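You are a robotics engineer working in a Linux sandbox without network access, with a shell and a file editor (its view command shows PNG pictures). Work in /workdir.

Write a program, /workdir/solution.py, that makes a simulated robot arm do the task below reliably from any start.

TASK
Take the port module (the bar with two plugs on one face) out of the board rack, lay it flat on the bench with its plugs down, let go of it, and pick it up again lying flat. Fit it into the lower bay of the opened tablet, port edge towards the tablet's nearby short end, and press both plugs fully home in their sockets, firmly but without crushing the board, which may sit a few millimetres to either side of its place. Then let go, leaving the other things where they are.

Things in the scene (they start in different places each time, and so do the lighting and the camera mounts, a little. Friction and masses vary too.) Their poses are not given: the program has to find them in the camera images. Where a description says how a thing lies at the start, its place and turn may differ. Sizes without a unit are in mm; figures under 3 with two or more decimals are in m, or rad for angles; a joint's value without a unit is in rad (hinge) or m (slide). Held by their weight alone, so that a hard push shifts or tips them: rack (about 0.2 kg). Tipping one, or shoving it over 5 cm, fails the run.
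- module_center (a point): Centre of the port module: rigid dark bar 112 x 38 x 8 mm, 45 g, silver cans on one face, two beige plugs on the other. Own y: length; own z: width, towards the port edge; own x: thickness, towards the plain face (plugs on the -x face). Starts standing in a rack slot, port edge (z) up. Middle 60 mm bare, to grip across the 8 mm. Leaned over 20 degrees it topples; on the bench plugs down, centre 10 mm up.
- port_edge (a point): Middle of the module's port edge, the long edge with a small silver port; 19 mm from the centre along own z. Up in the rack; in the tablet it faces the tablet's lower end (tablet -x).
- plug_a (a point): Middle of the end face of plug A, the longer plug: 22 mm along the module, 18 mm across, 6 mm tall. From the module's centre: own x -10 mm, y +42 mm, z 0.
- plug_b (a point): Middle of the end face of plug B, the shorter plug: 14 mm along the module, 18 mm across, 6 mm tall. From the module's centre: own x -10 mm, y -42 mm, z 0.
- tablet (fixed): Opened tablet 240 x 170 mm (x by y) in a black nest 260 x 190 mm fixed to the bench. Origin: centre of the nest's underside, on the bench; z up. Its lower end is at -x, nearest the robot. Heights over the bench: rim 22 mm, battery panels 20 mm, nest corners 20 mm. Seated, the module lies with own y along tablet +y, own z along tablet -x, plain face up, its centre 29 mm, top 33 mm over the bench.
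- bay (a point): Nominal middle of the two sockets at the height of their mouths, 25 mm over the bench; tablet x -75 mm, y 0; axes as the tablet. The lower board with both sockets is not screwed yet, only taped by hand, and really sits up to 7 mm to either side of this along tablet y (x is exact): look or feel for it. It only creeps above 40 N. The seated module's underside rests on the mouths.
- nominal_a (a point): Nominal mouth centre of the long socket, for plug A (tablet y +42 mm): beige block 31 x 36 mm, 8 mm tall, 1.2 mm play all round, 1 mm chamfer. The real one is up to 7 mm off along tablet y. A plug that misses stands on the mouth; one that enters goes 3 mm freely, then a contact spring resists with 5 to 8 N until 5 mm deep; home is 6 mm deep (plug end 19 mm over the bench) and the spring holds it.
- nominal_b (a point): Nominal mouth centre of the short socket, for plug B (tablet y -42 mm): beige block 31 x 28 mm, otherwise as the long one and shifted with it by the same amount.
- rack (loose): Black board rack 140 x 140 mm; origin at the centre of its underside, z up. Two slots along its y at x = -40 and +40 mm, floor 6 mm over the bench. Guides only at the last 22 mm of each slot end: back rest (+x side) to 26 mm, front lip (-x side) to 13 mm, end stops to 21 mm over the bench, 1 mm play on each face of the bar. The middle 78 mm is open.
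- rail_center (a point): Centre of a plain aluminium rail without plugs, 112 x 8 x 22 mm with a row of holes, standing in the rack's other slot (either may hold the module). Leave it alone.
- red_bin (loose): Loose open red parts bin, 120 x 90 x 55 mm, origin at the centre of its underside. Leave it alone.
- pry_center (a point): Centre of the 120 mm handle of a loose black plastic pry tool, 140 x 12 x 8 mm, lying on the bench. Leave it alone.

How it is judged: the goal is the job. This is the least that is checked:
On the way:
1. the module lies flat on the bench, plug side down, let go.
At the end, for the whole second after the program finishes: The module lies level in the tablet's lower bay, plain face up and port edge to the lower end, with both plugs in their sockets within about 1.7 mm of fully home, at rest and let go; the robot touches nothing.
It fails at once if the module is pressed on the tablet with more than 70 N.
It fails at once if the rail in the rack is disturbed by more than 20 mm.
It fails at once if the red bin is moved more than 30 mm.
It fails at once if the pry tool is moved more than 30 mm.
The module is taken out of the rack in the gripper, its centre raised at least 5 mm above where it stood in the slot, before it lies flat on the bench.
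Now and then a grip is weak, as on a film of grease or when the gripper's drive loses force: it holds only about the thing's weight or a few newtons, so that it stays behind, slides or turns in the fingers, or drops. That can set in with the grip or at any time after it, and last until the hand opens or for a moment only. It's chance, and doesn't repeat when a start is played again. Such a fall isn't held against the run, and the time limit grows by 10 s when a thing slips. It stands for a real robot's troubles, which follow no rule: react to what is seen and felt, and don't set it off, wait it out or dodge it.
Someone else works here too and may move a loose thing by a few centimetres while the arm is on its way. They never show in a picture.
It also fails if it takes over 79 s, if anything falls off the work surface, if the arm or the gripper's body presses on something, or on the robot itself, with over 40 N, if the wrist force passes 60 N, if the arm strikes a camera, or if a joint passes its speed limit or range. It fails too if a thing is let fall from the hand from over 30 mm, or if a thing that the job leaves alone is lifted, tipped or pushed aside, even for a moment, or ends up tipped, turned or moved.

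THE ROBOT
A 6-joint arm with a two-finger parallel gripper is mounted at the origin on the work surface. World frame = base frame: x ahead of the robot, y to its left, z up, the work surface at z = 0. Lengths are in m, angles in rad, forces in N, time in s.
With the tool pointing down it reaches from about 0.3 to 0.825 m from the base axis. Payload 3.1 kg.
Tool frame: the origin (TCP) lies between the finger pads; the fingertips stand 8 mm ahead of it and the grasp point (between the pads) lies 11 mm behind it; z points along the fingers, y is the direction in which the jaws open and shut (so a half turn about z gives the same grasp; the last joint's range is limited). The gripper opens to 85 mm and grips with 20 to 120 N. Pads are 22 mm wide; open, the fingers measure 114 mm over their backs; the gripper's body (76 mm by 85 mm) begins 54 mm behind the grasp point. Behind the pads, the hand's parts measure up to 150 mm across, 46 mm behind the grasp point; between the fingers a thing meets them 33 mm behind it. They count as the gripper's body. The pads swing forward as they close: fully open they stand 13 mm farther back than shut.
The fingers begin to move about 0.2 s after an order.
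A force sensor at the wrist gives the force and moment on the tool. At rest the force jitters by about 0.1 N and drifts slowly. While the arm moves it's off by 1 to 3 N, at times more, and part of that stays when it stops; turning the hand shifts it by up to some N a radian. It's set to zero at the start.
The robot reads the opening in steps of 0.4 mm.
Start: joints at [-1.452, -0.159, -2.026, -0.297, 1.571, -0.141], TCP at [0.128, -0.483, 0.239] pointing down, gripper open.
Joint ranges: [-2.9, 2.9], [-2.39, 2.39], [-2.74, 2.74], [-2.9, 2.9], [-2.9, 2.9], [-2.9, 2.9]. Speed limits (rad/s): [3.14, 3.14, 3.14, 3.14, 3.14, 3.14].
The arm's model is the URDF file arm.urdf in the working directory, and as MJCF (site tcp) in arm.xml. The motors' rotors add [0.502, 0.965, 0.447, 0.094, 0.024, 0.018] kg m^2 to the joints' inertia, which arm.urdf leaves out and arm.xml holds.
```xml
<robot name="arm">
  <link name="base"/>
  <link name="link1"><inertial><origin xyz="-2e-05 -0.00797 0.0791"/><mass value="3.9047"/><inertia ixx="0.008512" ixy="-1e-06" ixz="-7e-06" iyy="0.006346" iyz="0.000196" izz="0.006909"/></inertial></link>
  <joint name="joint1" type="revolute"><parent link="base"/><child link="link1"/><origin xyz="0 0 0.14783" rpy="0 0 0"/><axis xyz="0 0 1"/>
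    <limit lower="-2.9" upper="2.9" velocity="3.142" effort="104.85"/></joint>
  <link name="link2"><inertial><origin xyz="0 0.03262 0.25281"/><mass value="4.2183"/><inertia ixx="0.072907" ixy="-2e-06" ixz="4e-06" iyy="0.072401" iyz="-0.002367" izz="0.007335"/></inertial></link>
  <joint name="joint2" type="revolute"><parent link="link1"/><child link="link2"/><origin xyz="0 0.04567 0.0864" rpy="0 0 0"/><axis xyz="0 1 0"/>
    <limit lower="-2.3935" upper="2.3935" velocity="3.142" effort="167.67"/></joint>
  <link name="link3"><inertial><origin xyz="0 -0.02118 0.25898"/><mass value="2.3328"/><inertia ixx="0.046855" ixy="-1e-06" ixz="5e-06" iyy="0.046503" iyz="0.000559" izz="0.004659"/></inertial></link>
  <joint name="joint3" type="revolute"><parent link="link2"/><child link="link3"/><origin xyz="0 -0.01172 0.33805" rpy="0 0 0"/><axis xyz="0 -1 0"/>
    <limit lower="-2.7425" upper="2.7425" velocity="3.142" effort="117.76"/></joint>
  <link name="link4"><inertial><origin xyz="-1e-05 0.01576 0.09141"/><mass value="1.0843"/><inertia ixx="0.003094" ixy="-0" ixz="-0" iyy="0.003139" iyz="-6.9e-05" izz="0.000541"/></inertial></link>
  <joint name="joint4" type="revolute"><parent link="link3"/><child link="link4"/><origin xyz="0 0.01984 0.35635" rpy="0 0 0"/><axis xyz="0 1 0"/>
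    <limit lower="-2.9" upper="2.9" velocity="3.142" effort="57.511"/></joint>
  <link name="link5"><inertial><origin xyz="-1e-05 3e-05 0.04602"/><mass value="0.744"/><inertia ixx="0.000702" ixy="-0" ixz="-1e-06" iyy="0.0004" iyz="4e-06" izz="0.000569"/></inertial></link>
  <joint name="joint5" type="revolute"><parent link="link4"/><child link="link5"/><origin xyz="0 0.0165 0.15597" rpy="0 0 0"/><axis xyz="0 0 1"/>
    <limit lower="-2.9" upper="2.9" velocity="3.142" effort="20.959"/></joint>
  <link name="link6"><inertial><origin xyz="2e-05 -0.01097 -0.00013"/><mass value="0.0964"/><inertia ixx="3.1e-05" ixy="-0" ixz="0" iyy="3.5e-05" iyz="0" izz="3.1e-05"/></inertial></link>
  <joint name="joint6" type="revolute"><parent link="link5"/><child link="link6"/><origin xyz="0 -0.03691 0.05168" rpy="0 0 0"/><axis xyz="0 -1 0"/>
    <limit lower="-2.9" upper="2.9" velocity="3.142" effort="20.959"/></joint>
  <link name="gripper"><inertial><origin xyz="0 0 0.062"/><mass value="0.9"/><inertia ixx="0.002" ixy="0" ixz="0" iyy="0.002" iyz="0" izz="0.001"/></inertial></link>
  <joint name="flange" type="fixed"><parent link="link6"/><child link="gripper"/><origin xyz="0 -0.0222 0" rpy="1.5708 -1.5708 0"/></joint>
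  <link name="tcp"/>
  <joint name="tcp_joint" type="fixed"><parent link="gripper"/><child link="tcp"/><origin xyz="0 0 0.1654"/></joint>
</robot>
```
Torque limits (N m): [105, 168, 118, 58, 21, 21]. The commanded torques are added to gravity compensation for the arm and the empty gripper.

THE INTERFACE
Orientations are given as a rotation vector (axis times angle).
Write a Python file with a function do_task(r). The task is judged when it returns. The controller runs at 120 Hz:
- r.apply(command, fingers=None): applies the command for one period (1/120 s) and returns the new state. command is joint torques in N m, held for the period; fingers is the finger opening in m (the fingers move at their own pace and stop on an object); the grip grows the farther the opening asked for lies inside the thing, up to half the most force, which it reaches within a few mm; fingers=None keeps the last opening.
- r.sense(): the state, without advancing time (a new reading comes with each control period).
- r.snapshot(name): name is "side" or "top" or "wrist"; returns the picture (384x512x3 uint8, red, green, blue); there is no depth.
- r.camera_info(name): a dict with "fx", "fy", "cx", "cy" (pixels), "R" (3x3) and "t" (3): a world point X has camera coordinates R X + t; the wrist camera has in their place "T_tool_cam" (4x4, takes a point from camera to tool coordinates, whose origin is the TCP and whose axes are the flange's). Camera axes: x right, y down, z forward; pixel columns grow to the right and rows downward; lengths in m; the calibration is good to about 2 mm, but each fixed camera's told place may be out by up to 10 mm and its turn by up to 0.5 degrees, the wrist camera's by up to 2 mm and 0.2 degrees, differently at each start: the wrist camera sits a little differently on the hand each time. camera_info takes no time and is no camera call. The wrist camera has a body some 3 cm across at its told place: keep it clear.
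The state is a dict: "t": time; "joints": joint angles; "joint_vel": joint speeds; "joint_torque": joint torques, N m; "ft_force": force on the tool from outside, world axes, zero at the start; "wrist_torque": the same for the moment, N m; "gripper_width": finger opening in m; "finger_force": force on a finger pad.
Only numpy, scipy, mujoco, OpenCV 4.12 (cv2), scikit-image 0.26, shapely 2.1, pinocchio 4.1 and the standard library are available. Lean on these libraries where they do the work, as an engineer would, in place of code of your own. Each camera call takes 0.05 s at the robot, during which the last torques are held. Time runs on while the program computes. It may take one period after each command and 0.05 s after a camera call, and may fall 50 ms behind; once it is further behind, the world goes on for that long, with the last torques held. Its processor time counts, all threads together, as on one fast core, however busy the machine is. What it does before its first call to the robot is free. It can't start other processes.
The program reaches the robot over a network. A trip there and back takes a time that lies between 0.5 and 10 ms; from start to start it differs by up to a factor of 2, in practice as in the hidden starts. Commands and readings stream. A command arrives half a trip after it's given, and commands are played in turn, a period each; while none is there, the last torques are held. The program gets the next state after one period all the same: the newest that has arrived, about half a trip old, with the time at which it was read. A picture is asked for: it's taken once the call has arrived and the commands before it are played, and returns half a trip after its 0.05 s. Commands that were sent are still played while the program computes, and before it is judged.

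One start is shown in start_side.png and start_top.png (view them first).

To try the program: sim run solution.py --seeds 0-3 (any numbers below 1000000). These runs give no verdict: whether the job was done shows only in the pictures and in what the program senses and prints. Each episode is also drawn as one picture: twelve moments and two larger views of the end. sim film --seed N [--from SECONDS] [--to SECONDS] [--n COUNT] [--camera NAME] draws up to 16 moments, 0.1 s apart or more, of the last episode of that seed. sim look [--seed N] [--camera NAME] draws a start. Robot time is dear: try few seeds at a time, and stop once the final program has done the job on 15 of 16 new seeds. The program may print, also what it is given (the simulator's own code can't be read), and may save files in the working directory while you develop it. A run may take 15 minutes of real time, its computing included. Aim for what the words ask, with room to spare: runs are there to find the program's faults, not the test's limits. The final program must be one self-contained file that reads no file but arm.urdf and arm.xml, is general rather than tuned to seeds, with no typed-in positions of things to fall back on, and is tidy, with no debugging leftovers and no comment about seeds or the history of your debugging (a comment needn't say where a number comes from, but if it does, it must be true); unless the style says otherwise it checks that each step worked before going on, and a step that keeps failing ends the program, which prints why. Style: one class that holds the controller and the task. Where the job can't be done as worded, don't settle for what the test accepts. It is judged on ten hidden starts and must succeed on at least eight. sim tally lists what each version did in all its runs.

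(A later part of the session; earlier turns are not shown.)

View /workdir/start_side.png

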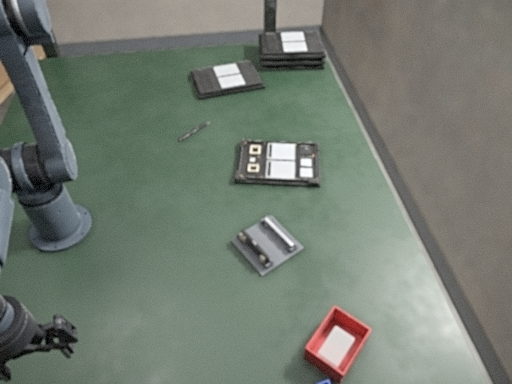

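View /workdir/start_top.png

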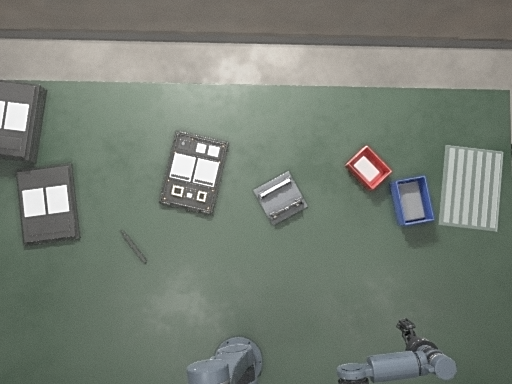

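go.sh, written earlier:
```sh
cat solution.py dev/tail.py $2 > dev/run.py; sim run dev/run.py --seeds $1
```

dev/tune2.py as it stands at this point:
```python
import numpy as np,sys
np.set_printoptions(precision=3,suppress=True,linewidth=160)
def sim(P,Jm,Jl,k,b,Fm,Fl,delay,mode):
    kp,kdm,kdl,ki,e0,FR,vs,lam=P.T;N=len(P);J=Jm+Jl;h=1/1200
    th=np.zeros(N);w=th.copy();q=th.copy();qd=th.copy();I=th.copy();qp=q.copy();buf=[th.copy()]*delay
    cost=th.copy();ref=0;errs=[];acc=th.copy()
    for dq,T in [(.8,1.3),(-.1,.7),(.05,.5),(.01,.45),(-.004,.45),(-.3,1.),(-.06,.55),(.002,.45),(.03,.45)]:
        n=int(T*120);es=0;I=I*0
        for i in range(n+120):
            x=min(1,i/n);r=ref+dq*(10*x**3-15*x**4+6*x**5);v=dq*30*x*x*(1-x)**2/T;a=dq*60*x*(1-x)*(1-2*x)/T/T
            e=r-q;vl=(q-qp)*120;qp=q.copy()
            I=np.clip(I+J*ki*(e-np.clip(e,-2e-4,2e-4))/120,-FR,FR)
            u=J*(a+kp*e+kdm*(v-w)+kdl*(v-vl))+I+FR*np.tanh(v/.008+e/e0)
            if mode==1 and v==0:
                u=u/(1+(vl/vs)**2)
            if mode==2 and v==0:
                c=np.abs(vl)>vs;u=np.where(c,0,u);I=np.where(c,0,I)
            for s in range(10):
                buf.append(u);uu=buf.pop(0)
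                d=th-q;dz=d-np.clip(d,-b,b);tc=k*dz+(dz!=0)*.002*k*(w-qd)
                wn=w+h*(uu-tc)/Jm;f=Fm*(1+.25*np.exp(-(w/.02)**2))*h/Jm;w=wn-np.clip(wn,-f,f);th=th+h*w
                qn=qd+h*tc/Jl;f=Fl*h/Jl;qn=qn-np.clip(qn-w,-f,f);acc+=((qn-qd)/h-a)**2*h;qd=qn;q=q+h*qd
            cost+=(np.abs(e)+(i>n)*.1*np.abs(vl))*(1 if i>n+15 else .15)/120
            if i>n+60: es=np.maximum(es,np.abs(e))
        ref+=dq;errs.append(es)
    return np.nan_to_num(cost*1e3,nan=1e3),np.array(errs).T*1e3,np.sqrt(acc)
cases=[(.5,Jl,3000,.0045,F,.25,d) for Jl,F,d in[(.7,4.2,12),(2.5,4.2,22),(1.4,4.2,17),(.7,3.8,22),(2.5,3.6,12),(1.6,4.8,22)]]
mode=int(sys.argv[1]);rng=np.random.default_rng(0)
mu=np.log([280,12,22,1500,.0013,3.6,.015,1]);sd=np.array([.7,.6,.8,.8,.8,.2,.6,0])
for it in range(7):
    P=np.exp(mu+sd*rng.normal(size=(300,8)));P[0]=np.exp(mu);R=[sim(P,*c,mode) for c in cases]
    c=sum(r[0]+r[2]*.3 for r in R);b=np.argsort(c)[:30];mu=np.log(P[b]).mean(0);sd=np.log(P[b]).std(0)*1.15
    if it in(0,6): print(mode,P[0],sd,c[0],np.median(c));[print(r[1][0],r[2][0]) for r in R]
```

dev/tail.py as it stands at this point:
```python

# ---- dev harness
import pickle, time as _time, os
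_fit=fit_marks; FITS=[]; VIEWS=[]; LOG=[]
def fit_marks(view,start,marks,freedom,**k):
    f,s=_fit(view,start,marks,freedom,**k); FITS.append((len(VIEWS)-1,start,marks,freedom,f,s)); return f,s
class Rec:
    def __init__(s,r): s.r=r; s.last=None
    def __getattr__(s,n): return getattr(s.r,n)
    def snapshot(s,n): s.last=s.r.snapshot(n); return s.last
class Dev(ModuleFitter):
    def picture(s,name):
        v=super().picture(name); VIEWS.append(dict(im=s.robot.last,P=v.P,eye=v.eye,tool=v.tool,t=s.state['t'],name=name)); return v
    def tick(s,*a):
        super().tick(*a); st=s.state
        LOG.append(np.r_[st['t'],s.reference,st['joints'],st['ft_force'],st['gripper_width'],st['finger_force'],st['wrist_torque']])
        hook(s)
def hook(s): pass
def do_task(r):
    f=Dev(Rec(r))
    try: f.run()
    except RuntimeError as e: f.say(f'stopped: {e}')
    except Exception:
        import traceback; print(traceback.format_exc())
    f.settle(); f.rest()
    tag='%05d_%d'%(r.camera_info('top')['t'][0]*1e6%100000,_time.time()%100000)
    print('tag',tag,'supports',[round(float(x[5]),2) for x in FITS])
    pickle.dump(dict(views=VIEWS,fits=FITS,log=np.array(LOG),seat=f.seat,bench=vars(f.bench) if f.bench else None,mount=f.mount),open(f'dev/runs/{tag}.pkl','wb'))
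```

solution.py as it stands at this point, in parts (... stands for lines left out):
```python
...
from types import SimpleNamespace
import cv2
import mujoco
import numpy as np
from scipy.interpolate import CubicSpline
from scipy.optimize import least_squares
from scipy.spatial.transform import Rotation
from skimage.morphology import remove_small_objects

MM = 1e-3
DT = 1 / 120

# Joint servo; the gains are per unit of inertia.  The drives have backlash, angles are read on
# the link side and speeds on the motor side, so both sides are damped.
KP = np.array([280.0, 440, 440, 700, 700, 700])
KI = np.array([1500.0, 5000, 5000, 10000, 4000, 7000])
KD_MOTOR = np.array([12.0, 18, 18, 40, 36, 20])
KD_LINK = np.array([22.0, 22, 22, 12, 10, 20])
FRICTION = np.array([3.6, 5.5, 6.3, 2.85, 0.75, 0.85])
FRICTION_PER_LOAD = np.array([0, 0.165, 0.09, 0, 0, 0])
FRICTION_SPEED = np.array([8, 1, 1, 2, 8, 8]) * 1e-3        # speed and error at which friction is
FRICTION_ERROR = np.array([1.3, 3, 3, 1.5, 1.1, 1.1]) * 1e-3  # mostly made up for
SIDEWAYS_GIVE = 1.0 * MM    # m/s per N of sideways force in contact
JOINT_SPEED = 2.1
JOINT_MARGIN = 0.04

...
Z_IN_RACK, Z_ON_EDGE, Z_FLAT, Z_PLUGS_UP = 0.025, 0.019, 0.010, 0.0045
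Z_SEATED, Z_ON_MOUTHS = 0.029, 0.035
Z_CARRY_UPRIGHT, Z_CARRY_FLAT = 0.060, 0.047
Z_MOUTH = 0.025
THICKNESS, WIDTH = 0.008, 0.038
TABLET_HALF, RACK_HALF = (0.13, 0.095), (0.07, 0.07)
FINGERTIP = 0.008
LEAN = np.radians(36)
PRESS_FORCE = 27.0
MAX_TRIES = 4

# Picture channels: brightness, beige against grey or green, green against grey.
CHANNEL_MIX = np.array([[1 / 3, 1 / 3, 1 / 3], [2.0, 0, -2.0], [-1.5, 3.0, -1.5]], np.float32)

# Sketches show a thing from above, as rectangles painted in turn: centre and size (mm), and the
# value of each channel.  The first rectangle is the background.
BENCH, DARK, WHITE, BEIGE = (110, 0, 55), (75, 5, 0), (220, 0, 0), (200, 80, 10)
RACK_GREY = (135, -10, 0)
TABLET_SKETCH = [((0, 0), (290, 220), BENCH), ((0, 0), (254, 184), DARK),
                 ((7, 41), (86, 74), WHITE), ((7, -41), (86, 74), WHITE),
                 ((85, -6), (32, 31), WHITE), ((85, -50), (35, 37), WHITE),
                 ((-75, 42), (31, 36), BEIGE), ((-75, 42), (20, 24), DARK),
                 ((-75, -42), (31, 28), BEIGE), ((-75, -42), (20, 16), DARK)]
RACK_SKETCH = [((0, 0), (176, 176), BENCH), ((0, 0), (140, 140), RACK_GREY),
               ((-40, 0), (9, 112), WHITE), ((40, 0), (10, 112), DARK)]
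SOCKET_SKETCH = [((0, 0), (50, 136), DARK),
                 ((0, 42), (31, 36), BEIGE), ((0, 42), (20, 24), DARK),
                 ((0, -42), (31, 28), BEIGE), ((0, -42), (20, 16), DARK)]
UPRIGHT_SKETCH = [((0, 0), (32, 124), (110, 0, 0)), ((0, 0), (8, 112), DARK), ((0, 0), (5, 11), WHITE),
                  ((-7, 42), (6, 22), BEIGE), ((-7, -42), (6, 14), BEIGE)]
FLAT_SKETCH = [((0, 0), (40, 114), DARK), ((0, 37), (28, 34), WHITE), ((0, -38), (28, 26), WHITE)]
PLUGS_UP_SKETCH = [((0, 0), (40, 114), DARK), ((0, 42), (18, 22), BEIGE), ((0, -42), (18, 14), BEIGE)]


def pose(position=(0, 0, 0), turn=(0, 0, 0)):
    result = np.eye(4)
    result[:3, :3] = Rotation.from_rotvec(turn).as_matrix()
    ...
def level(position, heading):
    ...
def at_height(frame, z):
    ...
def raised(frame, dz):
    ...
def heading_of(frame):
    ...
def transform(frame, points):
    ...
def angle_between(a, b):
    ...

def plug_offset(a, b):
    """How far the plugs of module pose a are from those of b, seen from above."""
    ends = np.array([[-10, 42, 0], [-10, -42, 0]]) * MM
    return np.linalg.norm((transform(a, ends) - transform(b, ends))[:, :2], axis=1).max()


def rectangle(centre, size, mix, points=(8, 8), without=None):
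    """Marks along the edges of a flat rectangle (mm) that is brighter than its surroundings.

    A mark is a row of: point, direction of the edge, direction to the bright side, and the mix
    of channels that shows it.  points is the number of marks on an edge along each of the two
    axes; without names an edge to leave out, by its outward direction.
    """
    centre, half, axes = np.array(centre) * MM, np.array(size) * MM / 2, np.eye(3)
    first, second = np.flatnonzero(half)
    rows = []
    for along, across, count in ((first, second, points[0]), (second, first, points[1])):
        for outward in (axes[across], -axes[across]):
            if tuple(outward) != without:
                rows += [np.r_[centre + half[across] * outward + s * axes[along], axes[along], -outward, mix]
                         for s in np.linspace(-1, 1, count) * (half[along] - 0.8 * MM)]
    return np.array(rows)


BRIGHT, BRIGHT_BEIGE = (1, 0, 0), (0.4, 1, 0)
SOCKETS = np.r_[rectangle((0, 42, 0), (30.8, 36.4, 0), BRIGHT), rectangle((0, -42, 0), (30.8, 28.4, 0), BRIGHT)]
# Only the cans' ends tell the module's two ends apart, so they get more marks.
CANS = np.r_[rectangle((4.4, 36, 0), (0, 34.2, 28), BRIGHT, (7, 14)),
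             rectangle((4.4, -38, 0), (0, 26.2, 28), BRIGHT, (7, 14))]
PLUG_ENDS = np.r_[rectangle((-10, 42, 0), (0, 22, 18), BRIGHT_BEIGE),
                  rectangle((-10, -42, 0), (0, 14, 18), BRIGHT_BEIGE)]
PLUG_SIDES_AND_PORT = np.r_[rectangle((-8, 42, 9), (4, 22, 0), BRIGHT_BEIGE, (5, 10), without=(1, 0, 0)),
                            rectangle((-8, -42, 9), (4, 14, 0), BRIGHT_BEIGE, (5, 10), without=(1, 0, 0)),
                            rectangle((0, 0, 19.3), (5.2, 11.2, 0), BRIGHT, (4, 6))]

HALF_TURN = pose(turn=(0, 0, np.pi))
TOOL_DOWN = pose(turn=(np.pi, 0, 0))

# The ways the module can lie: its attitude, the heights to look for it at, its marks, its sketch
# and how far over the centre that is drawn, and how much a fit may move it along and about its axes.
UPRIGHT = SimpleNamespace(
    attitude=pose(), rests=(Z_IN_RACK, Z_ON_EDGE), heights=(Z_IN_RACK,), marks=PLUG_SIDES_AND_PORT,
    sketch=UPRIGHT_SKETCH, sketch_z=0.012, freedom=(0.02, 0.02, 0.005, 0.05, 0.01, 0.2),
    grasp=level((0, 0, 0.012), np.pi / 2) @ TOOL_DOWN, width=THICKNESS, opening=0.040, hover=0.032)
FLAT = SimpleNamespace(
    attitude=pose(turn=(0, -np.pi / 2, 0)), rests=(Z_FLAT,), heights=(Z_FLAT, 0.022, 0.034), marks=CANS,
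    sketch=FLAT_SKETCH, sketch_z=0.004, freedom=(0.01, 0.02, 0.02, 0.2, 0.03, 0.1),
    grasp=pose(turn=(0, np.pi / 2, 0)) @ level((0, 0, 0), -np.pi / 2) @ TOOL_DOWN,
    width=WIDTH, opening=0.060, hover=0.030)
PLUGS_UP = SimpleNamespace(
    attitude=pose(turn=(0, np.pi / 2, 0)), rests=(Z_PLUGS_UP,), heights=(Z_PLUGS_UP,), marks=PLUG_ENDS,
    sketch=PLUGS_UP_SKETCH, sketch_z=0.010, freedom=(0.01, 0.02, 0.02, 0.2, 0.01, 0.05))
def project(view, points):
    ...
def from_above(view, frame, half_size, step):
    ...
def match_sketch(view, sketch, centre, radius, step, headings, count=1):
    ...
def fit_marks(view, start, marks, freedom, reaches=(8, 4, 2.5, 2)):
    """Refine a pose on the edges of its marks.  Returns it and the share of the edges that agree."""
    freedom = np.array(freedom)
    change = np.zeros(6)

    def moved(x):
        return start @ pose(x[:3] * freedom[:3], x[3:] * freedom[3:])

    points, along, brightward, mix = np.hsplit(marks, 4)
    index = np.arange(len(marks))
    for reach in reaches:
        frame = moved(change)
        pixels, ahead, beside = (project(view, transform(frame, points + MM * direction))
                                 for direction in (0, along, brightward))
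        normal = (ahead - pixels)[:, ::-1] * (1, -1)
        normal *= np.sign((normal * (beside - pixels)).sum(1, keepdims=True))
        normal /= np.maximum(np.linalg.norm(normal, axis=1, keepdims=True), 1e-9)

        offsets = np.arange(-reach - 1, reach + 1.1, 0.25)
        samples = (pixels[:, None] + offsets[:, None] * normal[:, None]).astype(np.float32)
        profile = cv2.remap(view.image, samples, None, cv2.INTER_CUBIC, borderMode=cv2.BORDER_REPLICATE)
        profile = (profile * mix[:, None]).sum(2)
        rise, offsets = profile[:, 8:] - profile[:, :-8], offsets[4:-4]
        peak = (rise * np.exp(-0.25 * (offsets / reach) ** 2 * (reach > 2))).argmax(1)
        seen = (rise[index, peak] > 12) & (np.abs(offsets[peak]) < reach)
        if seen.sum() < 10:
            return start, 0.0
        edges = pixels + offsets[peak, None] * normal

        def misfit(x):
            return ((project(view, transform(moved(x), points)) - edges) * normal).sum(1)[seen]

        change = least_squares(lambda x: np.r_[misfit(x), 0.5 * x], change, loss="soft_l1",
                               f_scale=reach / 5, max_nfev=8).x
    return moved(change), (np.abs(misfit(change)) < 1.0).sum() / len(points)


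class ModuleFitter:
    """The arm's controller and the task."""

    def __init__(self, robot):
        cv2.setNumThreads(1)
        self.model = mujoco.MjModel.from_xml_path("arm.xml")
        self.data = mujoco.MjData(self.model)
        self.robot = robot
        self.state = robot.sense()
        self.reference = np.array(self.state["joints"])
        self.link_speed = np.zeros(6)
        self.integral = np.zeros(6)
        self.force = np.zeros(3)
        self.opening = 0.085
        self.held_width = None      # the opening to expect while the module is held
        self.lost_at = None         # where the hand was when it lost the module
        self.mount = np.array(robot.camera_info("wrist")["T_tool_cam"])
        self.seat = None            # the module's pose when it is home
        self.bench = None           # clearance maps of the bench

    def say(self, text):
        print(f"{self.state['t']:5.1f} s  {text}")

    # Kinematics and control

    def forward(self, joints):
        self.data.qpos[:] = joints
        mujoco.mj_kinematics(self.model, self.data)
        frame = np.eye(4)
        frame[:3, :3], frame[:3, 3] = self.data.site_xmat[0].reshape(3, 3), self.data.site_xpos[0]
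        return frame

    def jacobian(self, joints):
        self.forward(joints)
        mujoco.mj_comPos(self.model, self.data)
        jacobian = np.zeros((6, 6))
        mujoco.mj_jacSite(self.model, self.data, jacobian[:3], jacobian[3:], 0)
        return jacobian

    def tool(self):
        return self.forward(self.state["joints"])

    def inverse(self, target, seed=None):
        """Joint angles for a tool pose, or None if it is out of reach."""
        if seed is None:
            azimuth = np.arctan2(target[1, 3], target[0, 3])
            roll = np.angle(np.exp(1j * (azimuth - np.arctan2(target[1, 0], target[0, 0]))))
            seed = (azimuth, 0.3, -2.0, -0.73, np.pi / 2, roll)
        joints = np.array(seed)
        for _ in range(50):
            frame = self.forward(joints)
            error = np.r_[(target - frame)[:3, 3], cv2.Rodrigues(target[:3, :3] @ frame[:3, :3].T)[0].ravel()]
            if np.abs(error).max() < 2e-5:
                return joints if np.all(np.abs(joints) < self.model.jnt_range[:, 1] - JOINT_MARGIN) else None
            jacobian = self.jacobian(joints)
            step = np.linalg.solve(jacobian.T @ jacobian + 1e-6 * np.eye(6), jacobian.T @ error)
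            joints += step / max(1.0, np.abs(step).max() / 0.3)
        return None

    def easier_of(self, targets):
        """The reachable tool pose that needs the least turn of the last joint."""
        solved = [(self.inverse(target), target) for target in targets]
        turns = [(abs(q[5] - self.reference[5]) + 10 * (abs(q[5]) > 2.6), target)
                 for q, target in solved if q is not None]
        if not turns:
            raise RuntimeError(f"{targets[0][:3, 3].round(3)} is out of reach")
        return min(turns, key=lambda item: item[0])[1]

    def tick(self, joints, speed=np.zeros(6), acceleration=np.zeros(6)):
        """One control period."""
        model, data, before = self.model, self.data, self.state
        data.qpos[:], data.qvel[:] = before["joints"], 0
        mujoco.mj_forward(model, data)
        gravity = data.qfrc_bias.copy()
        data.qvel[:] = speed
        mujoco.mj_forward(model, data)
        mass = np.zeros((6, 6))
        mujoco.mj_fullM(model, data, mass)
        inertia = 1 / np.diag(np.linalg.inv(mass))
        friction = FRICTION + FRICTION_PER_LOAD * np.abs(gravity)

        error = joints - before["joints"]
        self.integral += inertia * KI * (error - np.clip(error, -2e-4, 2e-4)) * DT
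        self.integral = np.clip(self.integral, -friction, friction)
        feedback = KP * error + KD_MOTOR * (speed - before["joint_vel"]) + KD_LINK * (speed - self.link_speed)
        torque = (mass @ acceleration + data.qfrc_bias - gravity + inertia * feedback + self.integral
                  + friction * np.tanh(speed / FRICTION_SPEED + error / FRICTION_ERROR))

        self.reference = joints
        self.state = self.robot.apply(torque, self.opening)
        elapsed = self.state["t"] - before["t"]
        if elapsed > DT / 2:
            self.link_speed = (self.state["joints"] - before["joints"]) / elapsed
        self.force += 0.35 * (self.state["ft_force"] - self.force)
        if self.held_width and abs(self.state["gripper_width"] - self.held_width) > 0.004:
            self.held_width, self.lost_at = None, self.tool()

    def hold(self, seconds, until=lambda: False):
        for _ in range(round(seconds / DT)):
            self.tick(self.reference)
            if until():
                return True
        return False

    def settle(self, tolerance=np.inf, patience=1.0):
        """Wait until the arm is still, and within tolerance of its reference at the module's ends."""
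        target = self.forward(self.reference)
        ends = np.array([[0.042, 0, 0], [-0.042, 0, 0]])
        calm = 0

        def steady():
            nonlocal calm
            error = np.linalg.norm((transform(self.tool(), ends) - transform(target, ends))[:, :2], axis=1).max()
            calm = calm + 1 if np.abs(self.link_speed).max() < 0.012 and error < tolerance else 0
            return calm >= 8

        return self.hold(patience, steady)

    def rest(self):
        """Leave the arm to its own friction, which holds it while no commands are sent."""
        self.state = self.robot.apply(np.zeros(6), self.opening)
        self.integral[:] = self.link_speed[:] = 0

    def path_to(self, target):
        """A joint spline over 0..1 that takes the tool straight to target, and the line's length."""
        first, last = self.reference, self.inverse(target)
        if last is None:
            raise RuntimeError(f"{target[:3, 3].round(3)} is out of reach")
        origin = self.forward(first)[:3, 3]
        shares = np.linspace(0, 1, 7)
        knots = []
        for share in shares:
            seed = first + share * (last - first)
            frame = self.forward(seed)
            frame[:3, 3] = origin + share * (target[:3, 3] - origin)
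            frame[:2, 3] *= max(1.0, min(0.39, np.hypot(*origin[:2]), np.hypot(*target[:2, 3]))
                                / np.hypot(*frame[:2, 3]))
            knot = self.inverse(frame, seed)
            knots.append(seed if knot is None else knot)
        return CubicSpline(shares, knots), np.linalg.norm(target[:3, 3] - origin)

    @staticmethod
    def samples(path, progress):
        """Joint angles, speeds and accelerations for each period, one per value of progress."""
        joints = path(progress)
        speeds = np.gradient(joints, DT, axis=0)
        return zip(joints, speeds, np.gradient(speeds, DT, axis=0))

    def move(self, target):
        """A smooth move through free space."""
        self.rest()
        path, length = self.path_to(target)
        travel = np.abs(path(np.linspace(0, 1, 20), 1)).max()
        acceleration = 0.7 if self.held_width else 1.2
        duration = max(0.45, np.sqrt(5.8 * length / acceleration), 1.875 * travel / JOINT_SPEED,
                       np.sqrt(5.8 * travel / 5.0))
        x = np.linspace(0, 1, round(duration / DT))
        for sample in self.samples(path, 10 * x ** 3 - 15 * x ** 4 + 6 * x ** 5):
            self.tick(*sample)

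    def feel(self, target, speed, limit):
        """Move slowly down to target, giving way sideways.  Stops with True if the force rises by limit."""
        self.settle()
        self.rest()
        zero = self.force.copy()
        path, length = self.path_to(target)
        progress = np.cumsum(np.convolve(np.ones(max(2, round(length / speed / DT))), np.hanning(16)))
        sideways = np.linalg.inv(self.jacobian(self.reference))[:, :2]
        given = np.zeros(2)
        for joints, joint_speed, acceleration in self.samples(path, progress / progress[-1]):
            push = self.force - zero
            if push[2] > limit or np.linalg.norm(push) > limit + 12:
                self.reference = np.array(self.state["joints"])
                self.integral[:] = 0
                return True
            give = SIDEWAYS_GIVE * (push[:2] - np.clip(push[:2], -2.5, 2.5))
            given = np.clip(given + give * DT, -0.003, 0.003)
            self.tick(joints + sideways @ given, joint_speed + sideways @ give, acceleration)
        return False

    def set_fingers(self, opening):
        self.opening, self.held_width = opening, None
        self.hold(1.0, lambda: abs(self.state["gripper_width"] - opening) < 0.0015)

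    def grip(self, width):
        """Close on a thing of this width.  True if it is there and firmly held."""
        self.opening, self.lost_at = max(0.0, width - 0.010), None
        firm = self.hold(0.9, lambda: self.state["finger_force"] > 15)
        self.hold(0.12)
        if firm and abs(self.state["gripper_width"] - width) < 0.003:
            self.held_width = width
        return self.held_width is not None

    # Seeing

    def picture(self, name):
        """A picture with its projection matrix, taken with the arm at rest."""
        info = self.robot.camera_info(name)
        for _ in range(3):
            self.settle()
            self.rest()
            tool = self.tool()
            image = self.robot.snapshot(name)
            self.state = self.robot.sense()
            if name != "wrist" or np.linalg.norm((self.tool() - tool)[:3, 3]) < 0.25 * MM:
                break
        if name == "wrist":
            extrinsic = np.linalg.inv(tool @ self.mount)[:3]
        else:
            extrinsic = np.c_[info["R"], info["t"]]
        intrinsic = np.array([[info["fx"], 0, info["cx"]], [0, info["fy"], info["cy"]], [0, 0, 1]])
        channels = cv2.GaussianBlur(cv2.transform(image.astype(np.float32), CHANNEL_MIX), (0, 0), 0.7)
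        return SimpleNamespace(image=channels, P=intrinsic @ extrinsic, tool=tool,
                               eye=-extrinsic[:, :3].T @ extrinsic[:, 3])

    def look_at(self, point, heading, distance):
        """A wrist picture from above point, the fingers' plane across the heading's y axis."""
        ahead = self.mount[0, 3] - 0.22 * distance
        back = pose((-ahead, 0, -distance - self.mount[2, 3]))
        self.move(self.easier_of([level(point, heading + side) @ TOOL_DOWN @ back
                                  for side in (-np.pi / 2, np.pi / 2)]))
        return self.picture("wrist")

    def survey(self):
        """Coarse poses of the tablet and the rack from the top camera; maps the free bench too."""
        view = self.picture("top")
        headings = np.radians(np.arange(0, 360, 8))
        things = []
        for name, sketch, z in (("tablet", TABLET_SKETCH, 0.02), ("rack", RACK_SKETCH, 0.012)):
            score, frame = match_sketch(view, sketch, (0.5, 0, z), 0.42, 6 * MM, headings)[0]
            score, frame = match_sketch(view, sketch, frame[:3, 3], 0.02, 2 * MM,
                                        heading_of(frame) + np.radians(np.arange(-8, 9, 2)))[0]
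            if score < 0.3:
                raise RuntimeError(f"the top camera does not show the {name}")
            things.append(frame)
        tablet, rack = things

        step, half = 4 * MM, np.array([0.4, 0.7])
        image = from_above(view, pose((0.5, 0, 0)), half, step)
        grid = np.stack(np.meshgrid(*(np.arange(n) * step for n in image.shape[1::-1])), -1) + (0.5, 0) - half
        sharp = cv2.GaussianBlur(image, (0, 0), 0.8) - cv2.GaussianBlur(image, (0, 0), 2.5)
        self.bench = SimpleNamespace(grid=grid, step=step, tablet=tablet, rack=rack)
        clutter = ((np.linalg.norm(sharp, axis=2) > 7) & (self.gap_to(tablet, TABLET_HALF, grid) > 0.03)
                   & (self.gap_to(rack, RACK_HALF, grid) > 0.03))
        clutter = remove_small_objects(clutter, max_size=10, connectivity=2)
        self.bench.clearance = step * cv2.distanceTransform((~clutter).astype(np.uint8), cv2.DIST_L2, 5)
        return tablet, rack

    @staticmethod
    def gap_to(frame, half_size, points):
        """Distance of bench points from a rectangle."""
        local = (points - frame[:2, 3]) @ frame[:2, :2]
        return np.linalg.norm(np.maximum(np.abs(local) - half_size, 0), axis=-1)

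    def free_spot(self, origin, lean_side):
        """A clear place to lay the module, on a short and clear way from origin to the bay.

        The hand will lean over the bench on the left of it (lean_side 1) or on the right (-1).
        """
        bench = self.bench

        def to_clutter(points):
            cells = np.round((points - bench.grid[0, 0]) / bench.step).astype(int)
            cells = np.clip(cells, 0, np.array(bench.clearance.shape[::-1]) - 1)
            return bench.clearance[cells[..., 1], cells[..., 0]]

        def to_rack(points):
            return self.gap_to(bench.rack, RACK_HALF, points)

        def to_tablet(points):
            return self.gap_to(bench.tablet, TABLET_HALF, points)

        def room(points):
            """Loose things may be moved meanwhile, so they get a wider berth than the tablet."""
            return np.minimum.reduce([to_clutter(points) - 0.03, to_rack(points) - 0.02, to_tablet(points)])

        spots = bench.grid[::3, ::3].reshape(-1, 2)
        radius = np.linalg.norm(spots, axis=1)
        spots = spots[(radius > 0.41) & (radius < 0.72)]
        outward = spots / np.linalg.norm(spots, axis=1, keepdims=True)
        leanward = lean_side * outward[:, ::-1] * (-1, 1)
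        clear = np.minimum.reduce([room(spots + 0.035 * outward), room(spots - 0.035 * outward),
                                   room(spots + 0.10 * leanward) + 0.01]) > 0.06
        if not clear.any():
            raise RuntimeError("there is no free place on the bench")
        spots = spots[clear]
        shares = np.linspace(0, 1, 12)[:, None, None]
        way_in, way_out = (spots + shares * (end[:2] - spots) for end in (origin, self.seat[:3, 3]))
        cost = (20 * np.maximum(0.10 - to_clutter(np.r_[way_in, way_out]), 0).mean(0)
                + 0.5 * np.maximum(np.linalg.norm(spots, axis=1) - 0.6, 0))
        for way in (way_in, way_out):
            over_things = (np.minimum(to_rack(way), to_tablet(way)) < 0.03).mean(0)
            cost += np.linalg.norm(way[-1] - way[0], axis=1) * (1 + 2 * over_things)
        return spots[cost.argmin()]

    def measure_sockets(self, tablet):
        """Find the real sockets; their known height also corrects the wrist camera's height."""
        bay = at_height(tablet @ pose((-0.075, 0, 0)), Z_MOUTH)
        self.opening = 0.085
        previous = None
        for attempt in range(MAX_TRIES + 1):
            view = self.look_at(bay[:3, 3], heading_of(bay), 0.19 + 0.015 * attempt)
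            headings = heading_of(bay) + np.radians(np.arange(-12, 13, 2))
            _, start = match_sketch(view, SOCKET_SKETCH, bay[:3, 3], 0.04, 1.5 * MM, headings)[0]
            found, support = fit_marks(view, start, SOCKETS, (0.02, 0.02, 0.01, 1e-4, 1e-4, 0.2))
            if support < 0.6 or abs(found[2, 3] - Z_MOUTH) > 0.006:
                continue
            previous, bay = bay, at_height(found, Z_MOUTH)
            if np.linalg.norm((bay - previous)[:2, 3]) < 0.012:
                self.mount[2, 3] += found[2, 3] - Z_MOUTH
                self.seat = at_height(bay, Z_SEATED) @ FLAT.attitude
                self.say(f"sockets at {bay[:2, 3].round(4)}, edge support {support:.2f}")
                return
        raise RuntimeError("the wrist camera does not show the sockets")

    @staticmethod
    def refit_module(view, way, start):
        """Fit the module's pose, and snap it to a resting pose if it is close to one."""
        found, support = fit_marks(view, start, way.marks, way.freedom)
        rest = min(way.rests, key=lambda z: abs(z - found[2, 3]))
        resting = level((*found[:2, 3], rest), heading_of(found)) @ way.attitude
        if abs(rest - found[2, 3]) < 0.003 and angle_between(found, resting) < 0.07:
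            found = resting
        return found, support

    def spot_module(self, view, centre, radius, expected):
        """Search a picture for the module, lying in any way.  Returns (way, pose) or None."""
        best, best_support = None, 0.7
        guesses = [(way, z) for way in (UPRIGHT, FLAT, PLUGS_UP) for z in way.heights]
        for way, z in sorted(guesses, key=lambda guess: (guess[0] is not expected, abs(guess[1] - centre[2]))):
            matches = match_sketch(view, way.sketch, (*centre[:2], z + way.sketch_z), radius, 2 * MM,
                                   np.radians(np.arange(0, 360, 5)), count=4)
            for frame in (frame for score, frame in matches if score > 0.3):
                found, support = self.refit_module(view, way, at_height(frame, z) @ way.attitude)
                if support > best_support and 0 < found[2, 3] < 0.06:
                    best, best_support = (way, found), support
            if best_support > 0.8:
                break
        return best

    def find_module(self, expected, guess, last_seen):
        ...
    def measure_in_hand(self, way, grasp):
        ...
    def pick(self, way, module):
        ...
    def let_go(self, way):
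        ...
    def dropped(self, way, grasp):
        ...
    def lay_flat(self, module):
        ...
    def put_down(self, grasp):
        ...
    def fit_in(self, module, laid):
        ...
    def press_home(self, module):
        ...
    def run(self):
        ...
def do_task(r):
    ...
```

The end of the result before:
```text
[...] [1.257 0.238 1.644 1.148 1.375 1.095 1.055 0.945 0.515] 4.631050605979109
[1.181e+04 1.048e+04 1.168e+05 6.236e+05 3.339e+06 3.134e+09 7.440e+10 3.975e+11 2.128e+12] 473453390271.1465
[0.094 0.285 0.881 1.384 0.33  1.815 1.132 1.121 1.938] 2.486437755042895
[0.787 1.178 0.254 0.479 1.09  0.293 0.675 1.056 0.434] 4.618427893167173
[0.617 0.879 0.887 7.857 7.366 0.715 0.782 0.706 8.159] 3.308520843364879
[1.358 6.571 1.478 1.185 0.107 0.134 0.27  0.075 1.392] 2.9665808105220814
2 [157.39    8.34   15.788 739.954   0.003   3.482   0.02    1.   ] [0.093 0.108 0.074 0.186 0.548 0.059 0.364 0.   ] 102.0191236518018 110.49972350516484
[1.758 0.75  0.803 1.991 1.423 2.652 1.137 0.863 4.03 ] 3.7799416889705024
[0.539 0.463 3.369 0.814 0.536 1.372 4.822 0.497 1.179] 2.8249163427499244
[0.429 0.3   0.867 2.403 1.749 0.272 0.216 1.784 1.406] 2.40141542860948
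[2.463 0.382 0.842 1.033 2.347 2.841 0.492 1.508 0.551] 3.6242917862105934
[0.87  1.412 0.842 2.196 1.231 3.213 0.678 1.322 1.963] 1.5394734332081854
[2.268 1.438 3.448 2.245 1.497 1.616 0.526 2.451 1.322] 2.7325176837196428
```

```bash
cd /workdir; sed -i 's/u=J\*(a+kp\*e+kdm\*(v-w)+kdl\*(v-vl))+I/u=J*a+G*(kp*e+kdl*(v-vl))+G*kdm*(v-w)+I/; s/I=np.clip(I+J\*ki/I=np.clip(I+G*ki/; s/J=Jm+Jl;h=1\/1200/J=Jm+Jl;h=1\/1200;G=J**float(sys.argv[2])/; s/mu=np.log(\[280,12,22,1500,.0013/mu=np.log([280,16,28,1200,.0025/' dev/tune2.py
for k in "0 0" "0 .5" "1 0" "1 .5"; do OMP_NUM_THREADS=1 python dev/tune2.py $k 2>/dev/null | tail -7 > "dev/v$k.txt" & done; wait; tail -n 7 dev/v*.txt
```

```text
==> dev/v0 .5.txt <==
0 [179.305  14.277  21.214 856.107   0.002   3.278   0.008   1.   ] [0.113 0.049 0.069 0.122 0.274 0.063 1.174 0.   ] 86.00537770234372 91.40764607911788
[2.263 0.229 2.039 1.408 0.22  1.621 1.027 0.973 0.253] 3.104345463274231
[1.347 1.425 0.999 4.299 1.859 1.379 1.372 0.628 5.835] 2.8405325799249934
[1.25  0.554 0.483 0.577 0.843 0.429 0.262 2.262 1.591] 2.3054523601960284
[0.091 0.541 0.441 0.843 0.302 2.403 0.654 1.346 0.106] 3.2467994427284523
[1.138 1.977 0.357 1.497 1.254 0.676 0.63  1.37  1.612] 1.427352689486268
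[2.663 0.369 1.451 0.394 2.549 0.095 1.509 0.491 1.804] 2.731021805837503

==> dev/v0 0.txt <==
0 [ 296.38    22.057   30.979 1135.105    0.001    3.281    0.011    1.   ] [0.06  0.045 0.063 0.118 0.218 0.048 1.251 0.   ] 80.90216651132538 87.42456983415659
[1.61  0.369 1.627 0.899 0.538 1.593 0.776 1.224 0.027] 3.267695821510137
[0.922 0.504 1.625 0.684 0.442 0.287 1.189 0.811 4.942] 2.495440627585017
[0.694 0.783 0.596 0.998 1.718 0.4   0.152 1.848 0.853] 2.2589573124409417
[0.782 1.689 0.859 0.467 1.373 1.805 0.275 1.725 0.441] 3.318323563685639
[1.117 1.695 0.535 1.963 0.18  0.669 0.643 1.357 1.645] 1.435171227143495
[0.939 1.14  1.065 2.178 0.737 0.488 1.694 0.306 2.694] 2.7961874241630253

==> dev/v1 .5.txt <==
1 [ 204.237   14.898   21.12  1000.596    0.002    3.485    0.071    1.   ] [0.135 0.059 0.097 0.226 0.302 0.074 0.476 0.   ] 85.25203557028239 100.49188244274751
[2.108 0.441 1.609 2.751 1.219 1.889 0.102 1.898 0.761] 3.0987334643921898
[1.57  1.764 1.509 0.845 1.347 1.612 0.943 1.057 3.265] 2.937835142998748
[1.293 0.631 0.931 2.655 0.028 0.537 0.11  1.836 1.885] 2.3234988184281304
[0.564 0.706 0.944 0.008 0.359 1.042 0.282 1.718 0.674] 3.2308684891777544
[0.067 1.997 0.021 2.243 1.248 2.103 1.397 0.603 1.129] 1.5577191466485176
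[3.075 0.356 2.215 1.469 2.531 0.668 1.09  0.91  0.323] 2.7062508424657135

==> dev/v1 0.txt <==
1 [ 320.016   22.847   31.743 1182.266    0.001    3.343    0.085    1.   ] [0.124 0.06  0.081 0.156 0.222 0.066 0.381 0.   ] 89.86793167186379 91.70854416132158
[1.536 0.307 2.639 0.898 0.9   1.688 0.748 1.252 0.062] 3.160403600607562
[0.977 1.716 1.339 0.647 0.64  1.006 2.371 1.648 4.08 ] 2.6404569715470627
[0.531 0.816 2.    3.356 1.101 0.086 0.008 1.992 0.184] 2.302512060574553
[0.848 1.897 1.552 1.153 1.291 1.603 0.114 1.542 0.59 ] 3.277058316811795
[1.054 1.886 0.477 1.828 2.254 1.103 0.864 1.136 1.295] 1.474660455924657
[1.206 1.076 1.113 1.797 2.775 0.465 1.368 1.529 1.674] 2.8398161650101303
```

```bash
cd /workdir; python -c "
from solution import *
m=ModuleFitter.__new__(ModuleFitter);m.model=mujoco.MjModel.from_xml_path('arm.xml');m.data=mujoco.MjData(m.model)
for r in(.4,.55,.7,.8):
  q=m.inverse(level((r,0,.04),1.57)@TOOL_DOWN);m.data.qpos[:]=q;mujoco.mj_forward(m.model,m.data);M=np.zeros((6,6));mujoco.mj_fullM(m.model,m.data,M);print(q.round(2),(1/np.diag(np.linalg.inv(M))).round(3))"
cat > dev/ed.py <<'E'
s=open('solution.py').read()
def rep(a,b):
    global s
    assert s.count(a)==1,(s.count(a),a);s=s.replace(a,b)
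def between(a,b,new):
    global s
    i=s.index(a);j=s.index(b,i);s=s[:i]+new+s[j:]
def save(): open('solution.py','w').write(s)
E
cat > dev/edit2.py <<'E'
from ed import *
between('# Joint servo','FRICTION_PER','''# Joint servo.  The drives have backlash and much friction; angles are read on the link side and
# speeds on the motor side, so both sides are damped.
KP = np.array([300, 850, 460, 105, 26, 13.0])
KI = np.array([1150, 9500, 5200, 1500, 150, 130.0])
KD_MOTOR = np.array([22, 35, 19, 6.0, 1.3, 0.38])
KD_LINK = np.array([31, 42, 23, 1.8, 0.37, 0.38])
FRICTION = np.array([3.3, 5.5, 6.3, 2.85, 0.75, 0.85])
''')
rep('        inertia = 1 / np.diag(np.linalg.inv(mass))\n','')
rep('inertia * KI','KI');rep('inertia * feedback','feedback')
rep('(110, 0, 0)), ((0, 0), (8, 112), DARK), ((0, 0), (5, 11), WHITE),\n                  ((-7, 42), (6, 22), BEIGE), ((-7, -42), (6, 14), BEIGE)]',
    '(110, -8, 0)), ((0, 0), (8, 112), DARK), ((0, 0), (5, 11), WHITE),\n                  ((-7, 42), (6, 22), SHADED_BEIGE), ((-7, -42), (6, 14), SHADED_BEIGE)]')
rep('RACK_GREY = (135, -10, 0)','RACK_GREY, SHADED_BEIGE = (135, -10, 0), (150, 85, 0)')
rep('if score > 0.3)','if score > 0.2)')
rep('(4.4, 36, 0), (0, 34.2, 28)','(4.2, 36.2, 0), (0, 34, 27.9)');rep('(4.4, -38, 0), (0, 26.2, 28)','(4.2, -37.8, 0), (0, 26.2, 27.9)')
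rep('((0, 37), (28, 34), WHITE)','((0, 36), (28, 34), WHITE)')
between('def rectangle','HALF_TURN =','''def rectangle(centre, size, mix, points=(8, 8), walls=(0, 0), without=None):
    """Marks along the edges of a flat rectangle (mm) that is brighter than its surroundings.

    A mark is a row of: point, direction of the edge, direction to the bright side, the mix of
    channels that shows it, and the height of the equally bright wall under it.  points and walls
    are given for the edges along each of the two axes; without names an edge to leave out, by
    its outward direction.
    """
    centre, half, axes = np.array(centre) * MM, np.array(size) * MM / 2, np.eye(3)
    plane = np.flatnonzero(half)
    rows = []
    for along, across, count, wall in zip(plane, plane[::-1], points, walls):
        for outward in (axes[across], -axes[across]):
            if tuple(outward) != without:
                middle = centre + half[across] * outward
                rows += [np.r_[middle + s * axes[along], axes[along], -outward, mix, wall * MM]
                         for s in np.linspace(-1, 1, count) * (half[along] - 0.8 * MM)]
    return np.array(rows)


BRIGHT, BRIGHT_BEIGE = (1, 0, 0), (0.4, 1, 0)
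SOCKETS = np.r_[rectangle((0, 42, 0), (30.8, 36.4, 0), BRIGHT), rectangle((0, -42, 0), (30.8, 28.4, 0), BRIGHT)]
# Only the cans' ends tell the module's two ends apart, so they get more marks.
CANS = np.r_[rectangle((4.2, 36.2, 0), (0, 34, 27.9), BRIGHT, (7, 14)),
             rectangle((4.2, -37.8, 0), (0, 26.2, 27.9), BRIGHT, (7, 14))]
PLUG_ENDS = np.r_[rectangle((-10, 42, 0), (0, 22, 18), BRIGHT_BEIGE, walls=(6, 6)),
                  rectangle((-10, -42, 0), (0, 14, 18), BRIGHT_BEIGE, walls=(6, 6))]
PLUG_SIDES_AND_PORT = np.r_[rectangle((-8, 42, 9), (4, 22, 0), BRIGHT_BEIGE, (6, 10), (18, 0), without=(1, 0, 0)),
                            rectangle((-8, -42, 9), (4, 14, 0), BRIGHT_BEIGE, (6, 10), (18, 0), without=(1, 0, 0)),
                            rectangle((0, 0, 19.3), (5.2, 11.2, 0), BRIGHT, (4, 6))]

''')
rep('''    points, along, brightward, mix = np.hsplit(marks, 4)
    index = np.arange(len(marks))
''','''    sight = transform(np.linalg.inv(start), view.eye) - marks[:, :3]
    wall_in_view = -marks[:, 12] * (sight * marks[:, 6:9]).sum(1) / np.linalg.norm(sight, axis=1)
    points, along, brightward, mix = np.hsplit(marks[wall_in_view < 0.4 * MM, :12], 4)
    index = np.arange(len(points))
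''')
between('    def refit_module','    def spot_module','''    def refit_module(view, way, start):
        """Fit the module's pose; a level resting pose is preferred if it fits about as well."""
        found, support = fit_marks(view, start, way.marks, way.freedom)
        rest = min(way.rests, key=lambda z: abs(z - found[2, 3]))
        if support > 0.4 and abs(rest - found[2, 3]) < 0.005:
            # Sliding along the line of sight keeps the marks where they are in the picture.
            sight = found[:3, 3] - view.eye
            resting = level(view.eye + sight * (rest - view.eye[2]) / sight[2], heading_of(found)) @ way.attitude
            up = np.abs(way.attitude[2, :3])
            resting, resting_support = fit_marks(view, resting, way.marks, np.r_[0.01 * (1 - up), 0.1 * up], (3, 2))
            if resting_support > support - 0.1:
                return resting, resting_support
        return found, support

''')
save()
E
PYTHONPATH=dev python dev/edit2.py
sed -i 's/def fit_marks(view,start,marks,freedom,\*\*k)/def fit_marks(view,start,marks,freedom,*k)/; s/freedom,\*\*k)/freedom,*k)/' dev/tail.py; sed -i "s/print('tag',tag,'supports'.*/print('tag',tag)/" dev/tail.py
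cat > dev/drop.py <<'E'

import random
_st=dict(t0=None,n=0,was=False,done=False,pick=None)
def hook(s):
    held=s.held_width is not None
    if _st['pick'] is None: _st['pick']=PLAN[int(abs(s.robot.camera_info('top')['t'][0])*1e7)%len(PLAN)]; print('drop plan',_st['pick'])
    if held and not _st['was']: _st['n']+=1; _st['t0']=s.state['t']
    _st['was']=held
    k,dt=_st['pick']
    if held and not _st['done'] and _st['n']==k and s.state['t']>_st['t0']+dt:
        _st['done']=True;_st['until']=s.state['t']+.25;_st['op']=s.opening;s.opening=s.held_width+.003;s.say(f'TEST DROP at {s.tool()[:3,3].round(3)}')
    if _st.get('until') and s.state['t']>_st['until']:
        _st['until']=None
        if s.opening<.042: s.opening=_st['op']
E
(cat dev/drop.py; echo "PLAN=[(1,.4),(1,1.0),(1,1.2),(1,1.4),(1,1.7)]") > dev/h1.py;  (cat dev/drop.py; echo "PLAN=[(2,1.4),(2,1.6),(2,1.8),(2,2.1)]") > dev/h2.py
mv dev/runs/* dev/old; bash dev/go.sh 9-14 dev/h1.py
```

```text
[-0.18  0.02 -2.59 -1.04  1.57 -1.75] [0.909 1.575 1.071 0.152 0.038 0.019]
[-0.13  0.37 -2.12 -0.92  1.57 -1.7 ] [1.415 1.838 1.026 0.146 0.038 0.019]
[-0.1   0.69 -1.58 -0.7   1.57 -1.67] [2.168 2.11  0.93  0.142 0.038 0.019]
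[-0.09  0.95 -1.11 -0.49  1.57 -1.66] [2.803 2.232 0.835 0.141 0.038 0.019]
seed 9: ran (24.5 s, 1.49 s of it while the program computed)
  peaks (forces smoothed over 0.04 s; joint_speed as a share of its limit): {'wrist_N': 9.35, 'joint_speed': 0.64}
  printed:
    drop plan (1, 0.4)
      3.4 s  sockets at [0.5253 0.1927], edge support 1.00
      7.9 s  TEST DROP at [ 0.566 -0.192  0.071]
     10.5 s  the module slipped out of the hand
     13.8 s  the way down is blocked
     16.6 s  the way down is blocked
     19.2 s  the way down is blocked
     21.8 s  the way down is blocked
     22.9 s  stopped: could not fit the module in in 4 tries
    tag 10748_18743
seed 10: ran (24.09 s, 1.14 s of it while the program computed)
  peaks (forces smoothed over 0.04 s; joint_speed as a share of its limit): {'wrist_N': 25.76, 'joint_speed': 0.65}
  printed:
    drop plan (1, 1.4)
      3.3 s  sockets at [0.5055 0.17  ], edge support 1.00
      8.6 s  TEST DROP at [ 0.495 -0.253  0.07 ]
      9.9 s  the module slipped out of the hand
     17.4 s  plugs pushed in, -0.3 mm short of home
     21.9 s  pressed, -0.2 mm short of home
     22.5 s  the module is seated
    tag 73550_18742
seed 11: ran (27.11 s, 1.11 s of it while the program computed)
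  peaks (forces smoothed over 0.04 s; joint_speed as a share of its limit): {'wrist_N': 27.09, 'joint_speed': 0.63}
  printed:
    drop plan (1, 1.0)
      5.1 s  sockets at [0.3944 0.2583], edge support 1.00
      9.9 s  TEST DROP at [ 0.48  -0.154  0.072]
     11.2 s  the module slipped out of the hand
     20.6 s  plugs pushed in, -0.3 mm short of home
     24.9 s  pressed, -0.2 mm short of home
     25.6 s  the module is seated
    tag 09925_18746
seed 12: ran (31.27 s, 1.92 s of it while the program computed)
  peaks (forces smoothed over 0.04 s; joint_speed as a share of its limit): {'wrist_N': 25.59, 'joint_speed': 0.66}
  printed:
    drop plan (1, 1.7)
      3.4 s  sockets at [0.6016 0.1228], edge support 1.00
      8.7 s  TEST DROP at [ 0.538 -0.056  0.067]
      9.5 s  the module slipped out of the hand
     17.6 s  laid the module down
     24.4 s  plugs pushed in, -0.3 mm short of home
     29.0 s  pressed, -0.2 mm short of home
     29.7 s  the module is seated
    tag 92683_18751
seed 13: ran (34.18 s, 1.93 s of it while the program computed)
  peaks (forces smoothed over 0.04 s; joint_speed as a share of its limit): {'wrist_N': 25.98, 'joint_speed': 0.65}
  printed:
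    drop plan (1, 1.7)
      4.0 s  sockets at [0.5685 0.177 ], edge support 1.00
      9.4 s  TEST DROP at [ 0.516 -0.048  0.068]
     10.3 s  the module slipped out of the hand
     18.9 s  laid the module down
     27.5 s  plugs pushed in, -0.4 mm short of home
     32.0 s  pressed, -0.2 mm short of home
     32.6 s  the module is seated
    tag 08814_18778
seed 14: ran (26.21 s, 1.12 s of it while the program computed)
  peaks (forces smoothed over 0.04 s; joint_speed as a share of its limit): {'wrist_N': 26.48, 'joint_speed': 0.64}
  printed:
    drop plan (1, 1.2)
      4.2 s  sockets at [0.4493 0.202 ], edge support 1.00
      9.5 s  TEST DROP at [ 0.625 -0.095  0.072]
     10.9 s  the module slipped out of the hand
     19.6 s  plugs pushed in, -0.1 mm short of home
     24.0 s  pressed, -0.2 mm short of home
     24.7 s  the module is seated
    tag 78751_18770
seed 9 drawn, picture: /workdir/pics/film_20_9.png
seed 10 drawn, picture: /workdir/pics/film_20_10.png
seed 11 drawn, picture: /workdir/pics/film_20_11.png
seed 12 drawn, picture: /workdir/pics/film_20_12.png
seed 13 drawn, picture: /workdir/pics/film_20_13.png
seed 14 drawn, picture: /workdir/pics/film_20_14.png
6 run
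```

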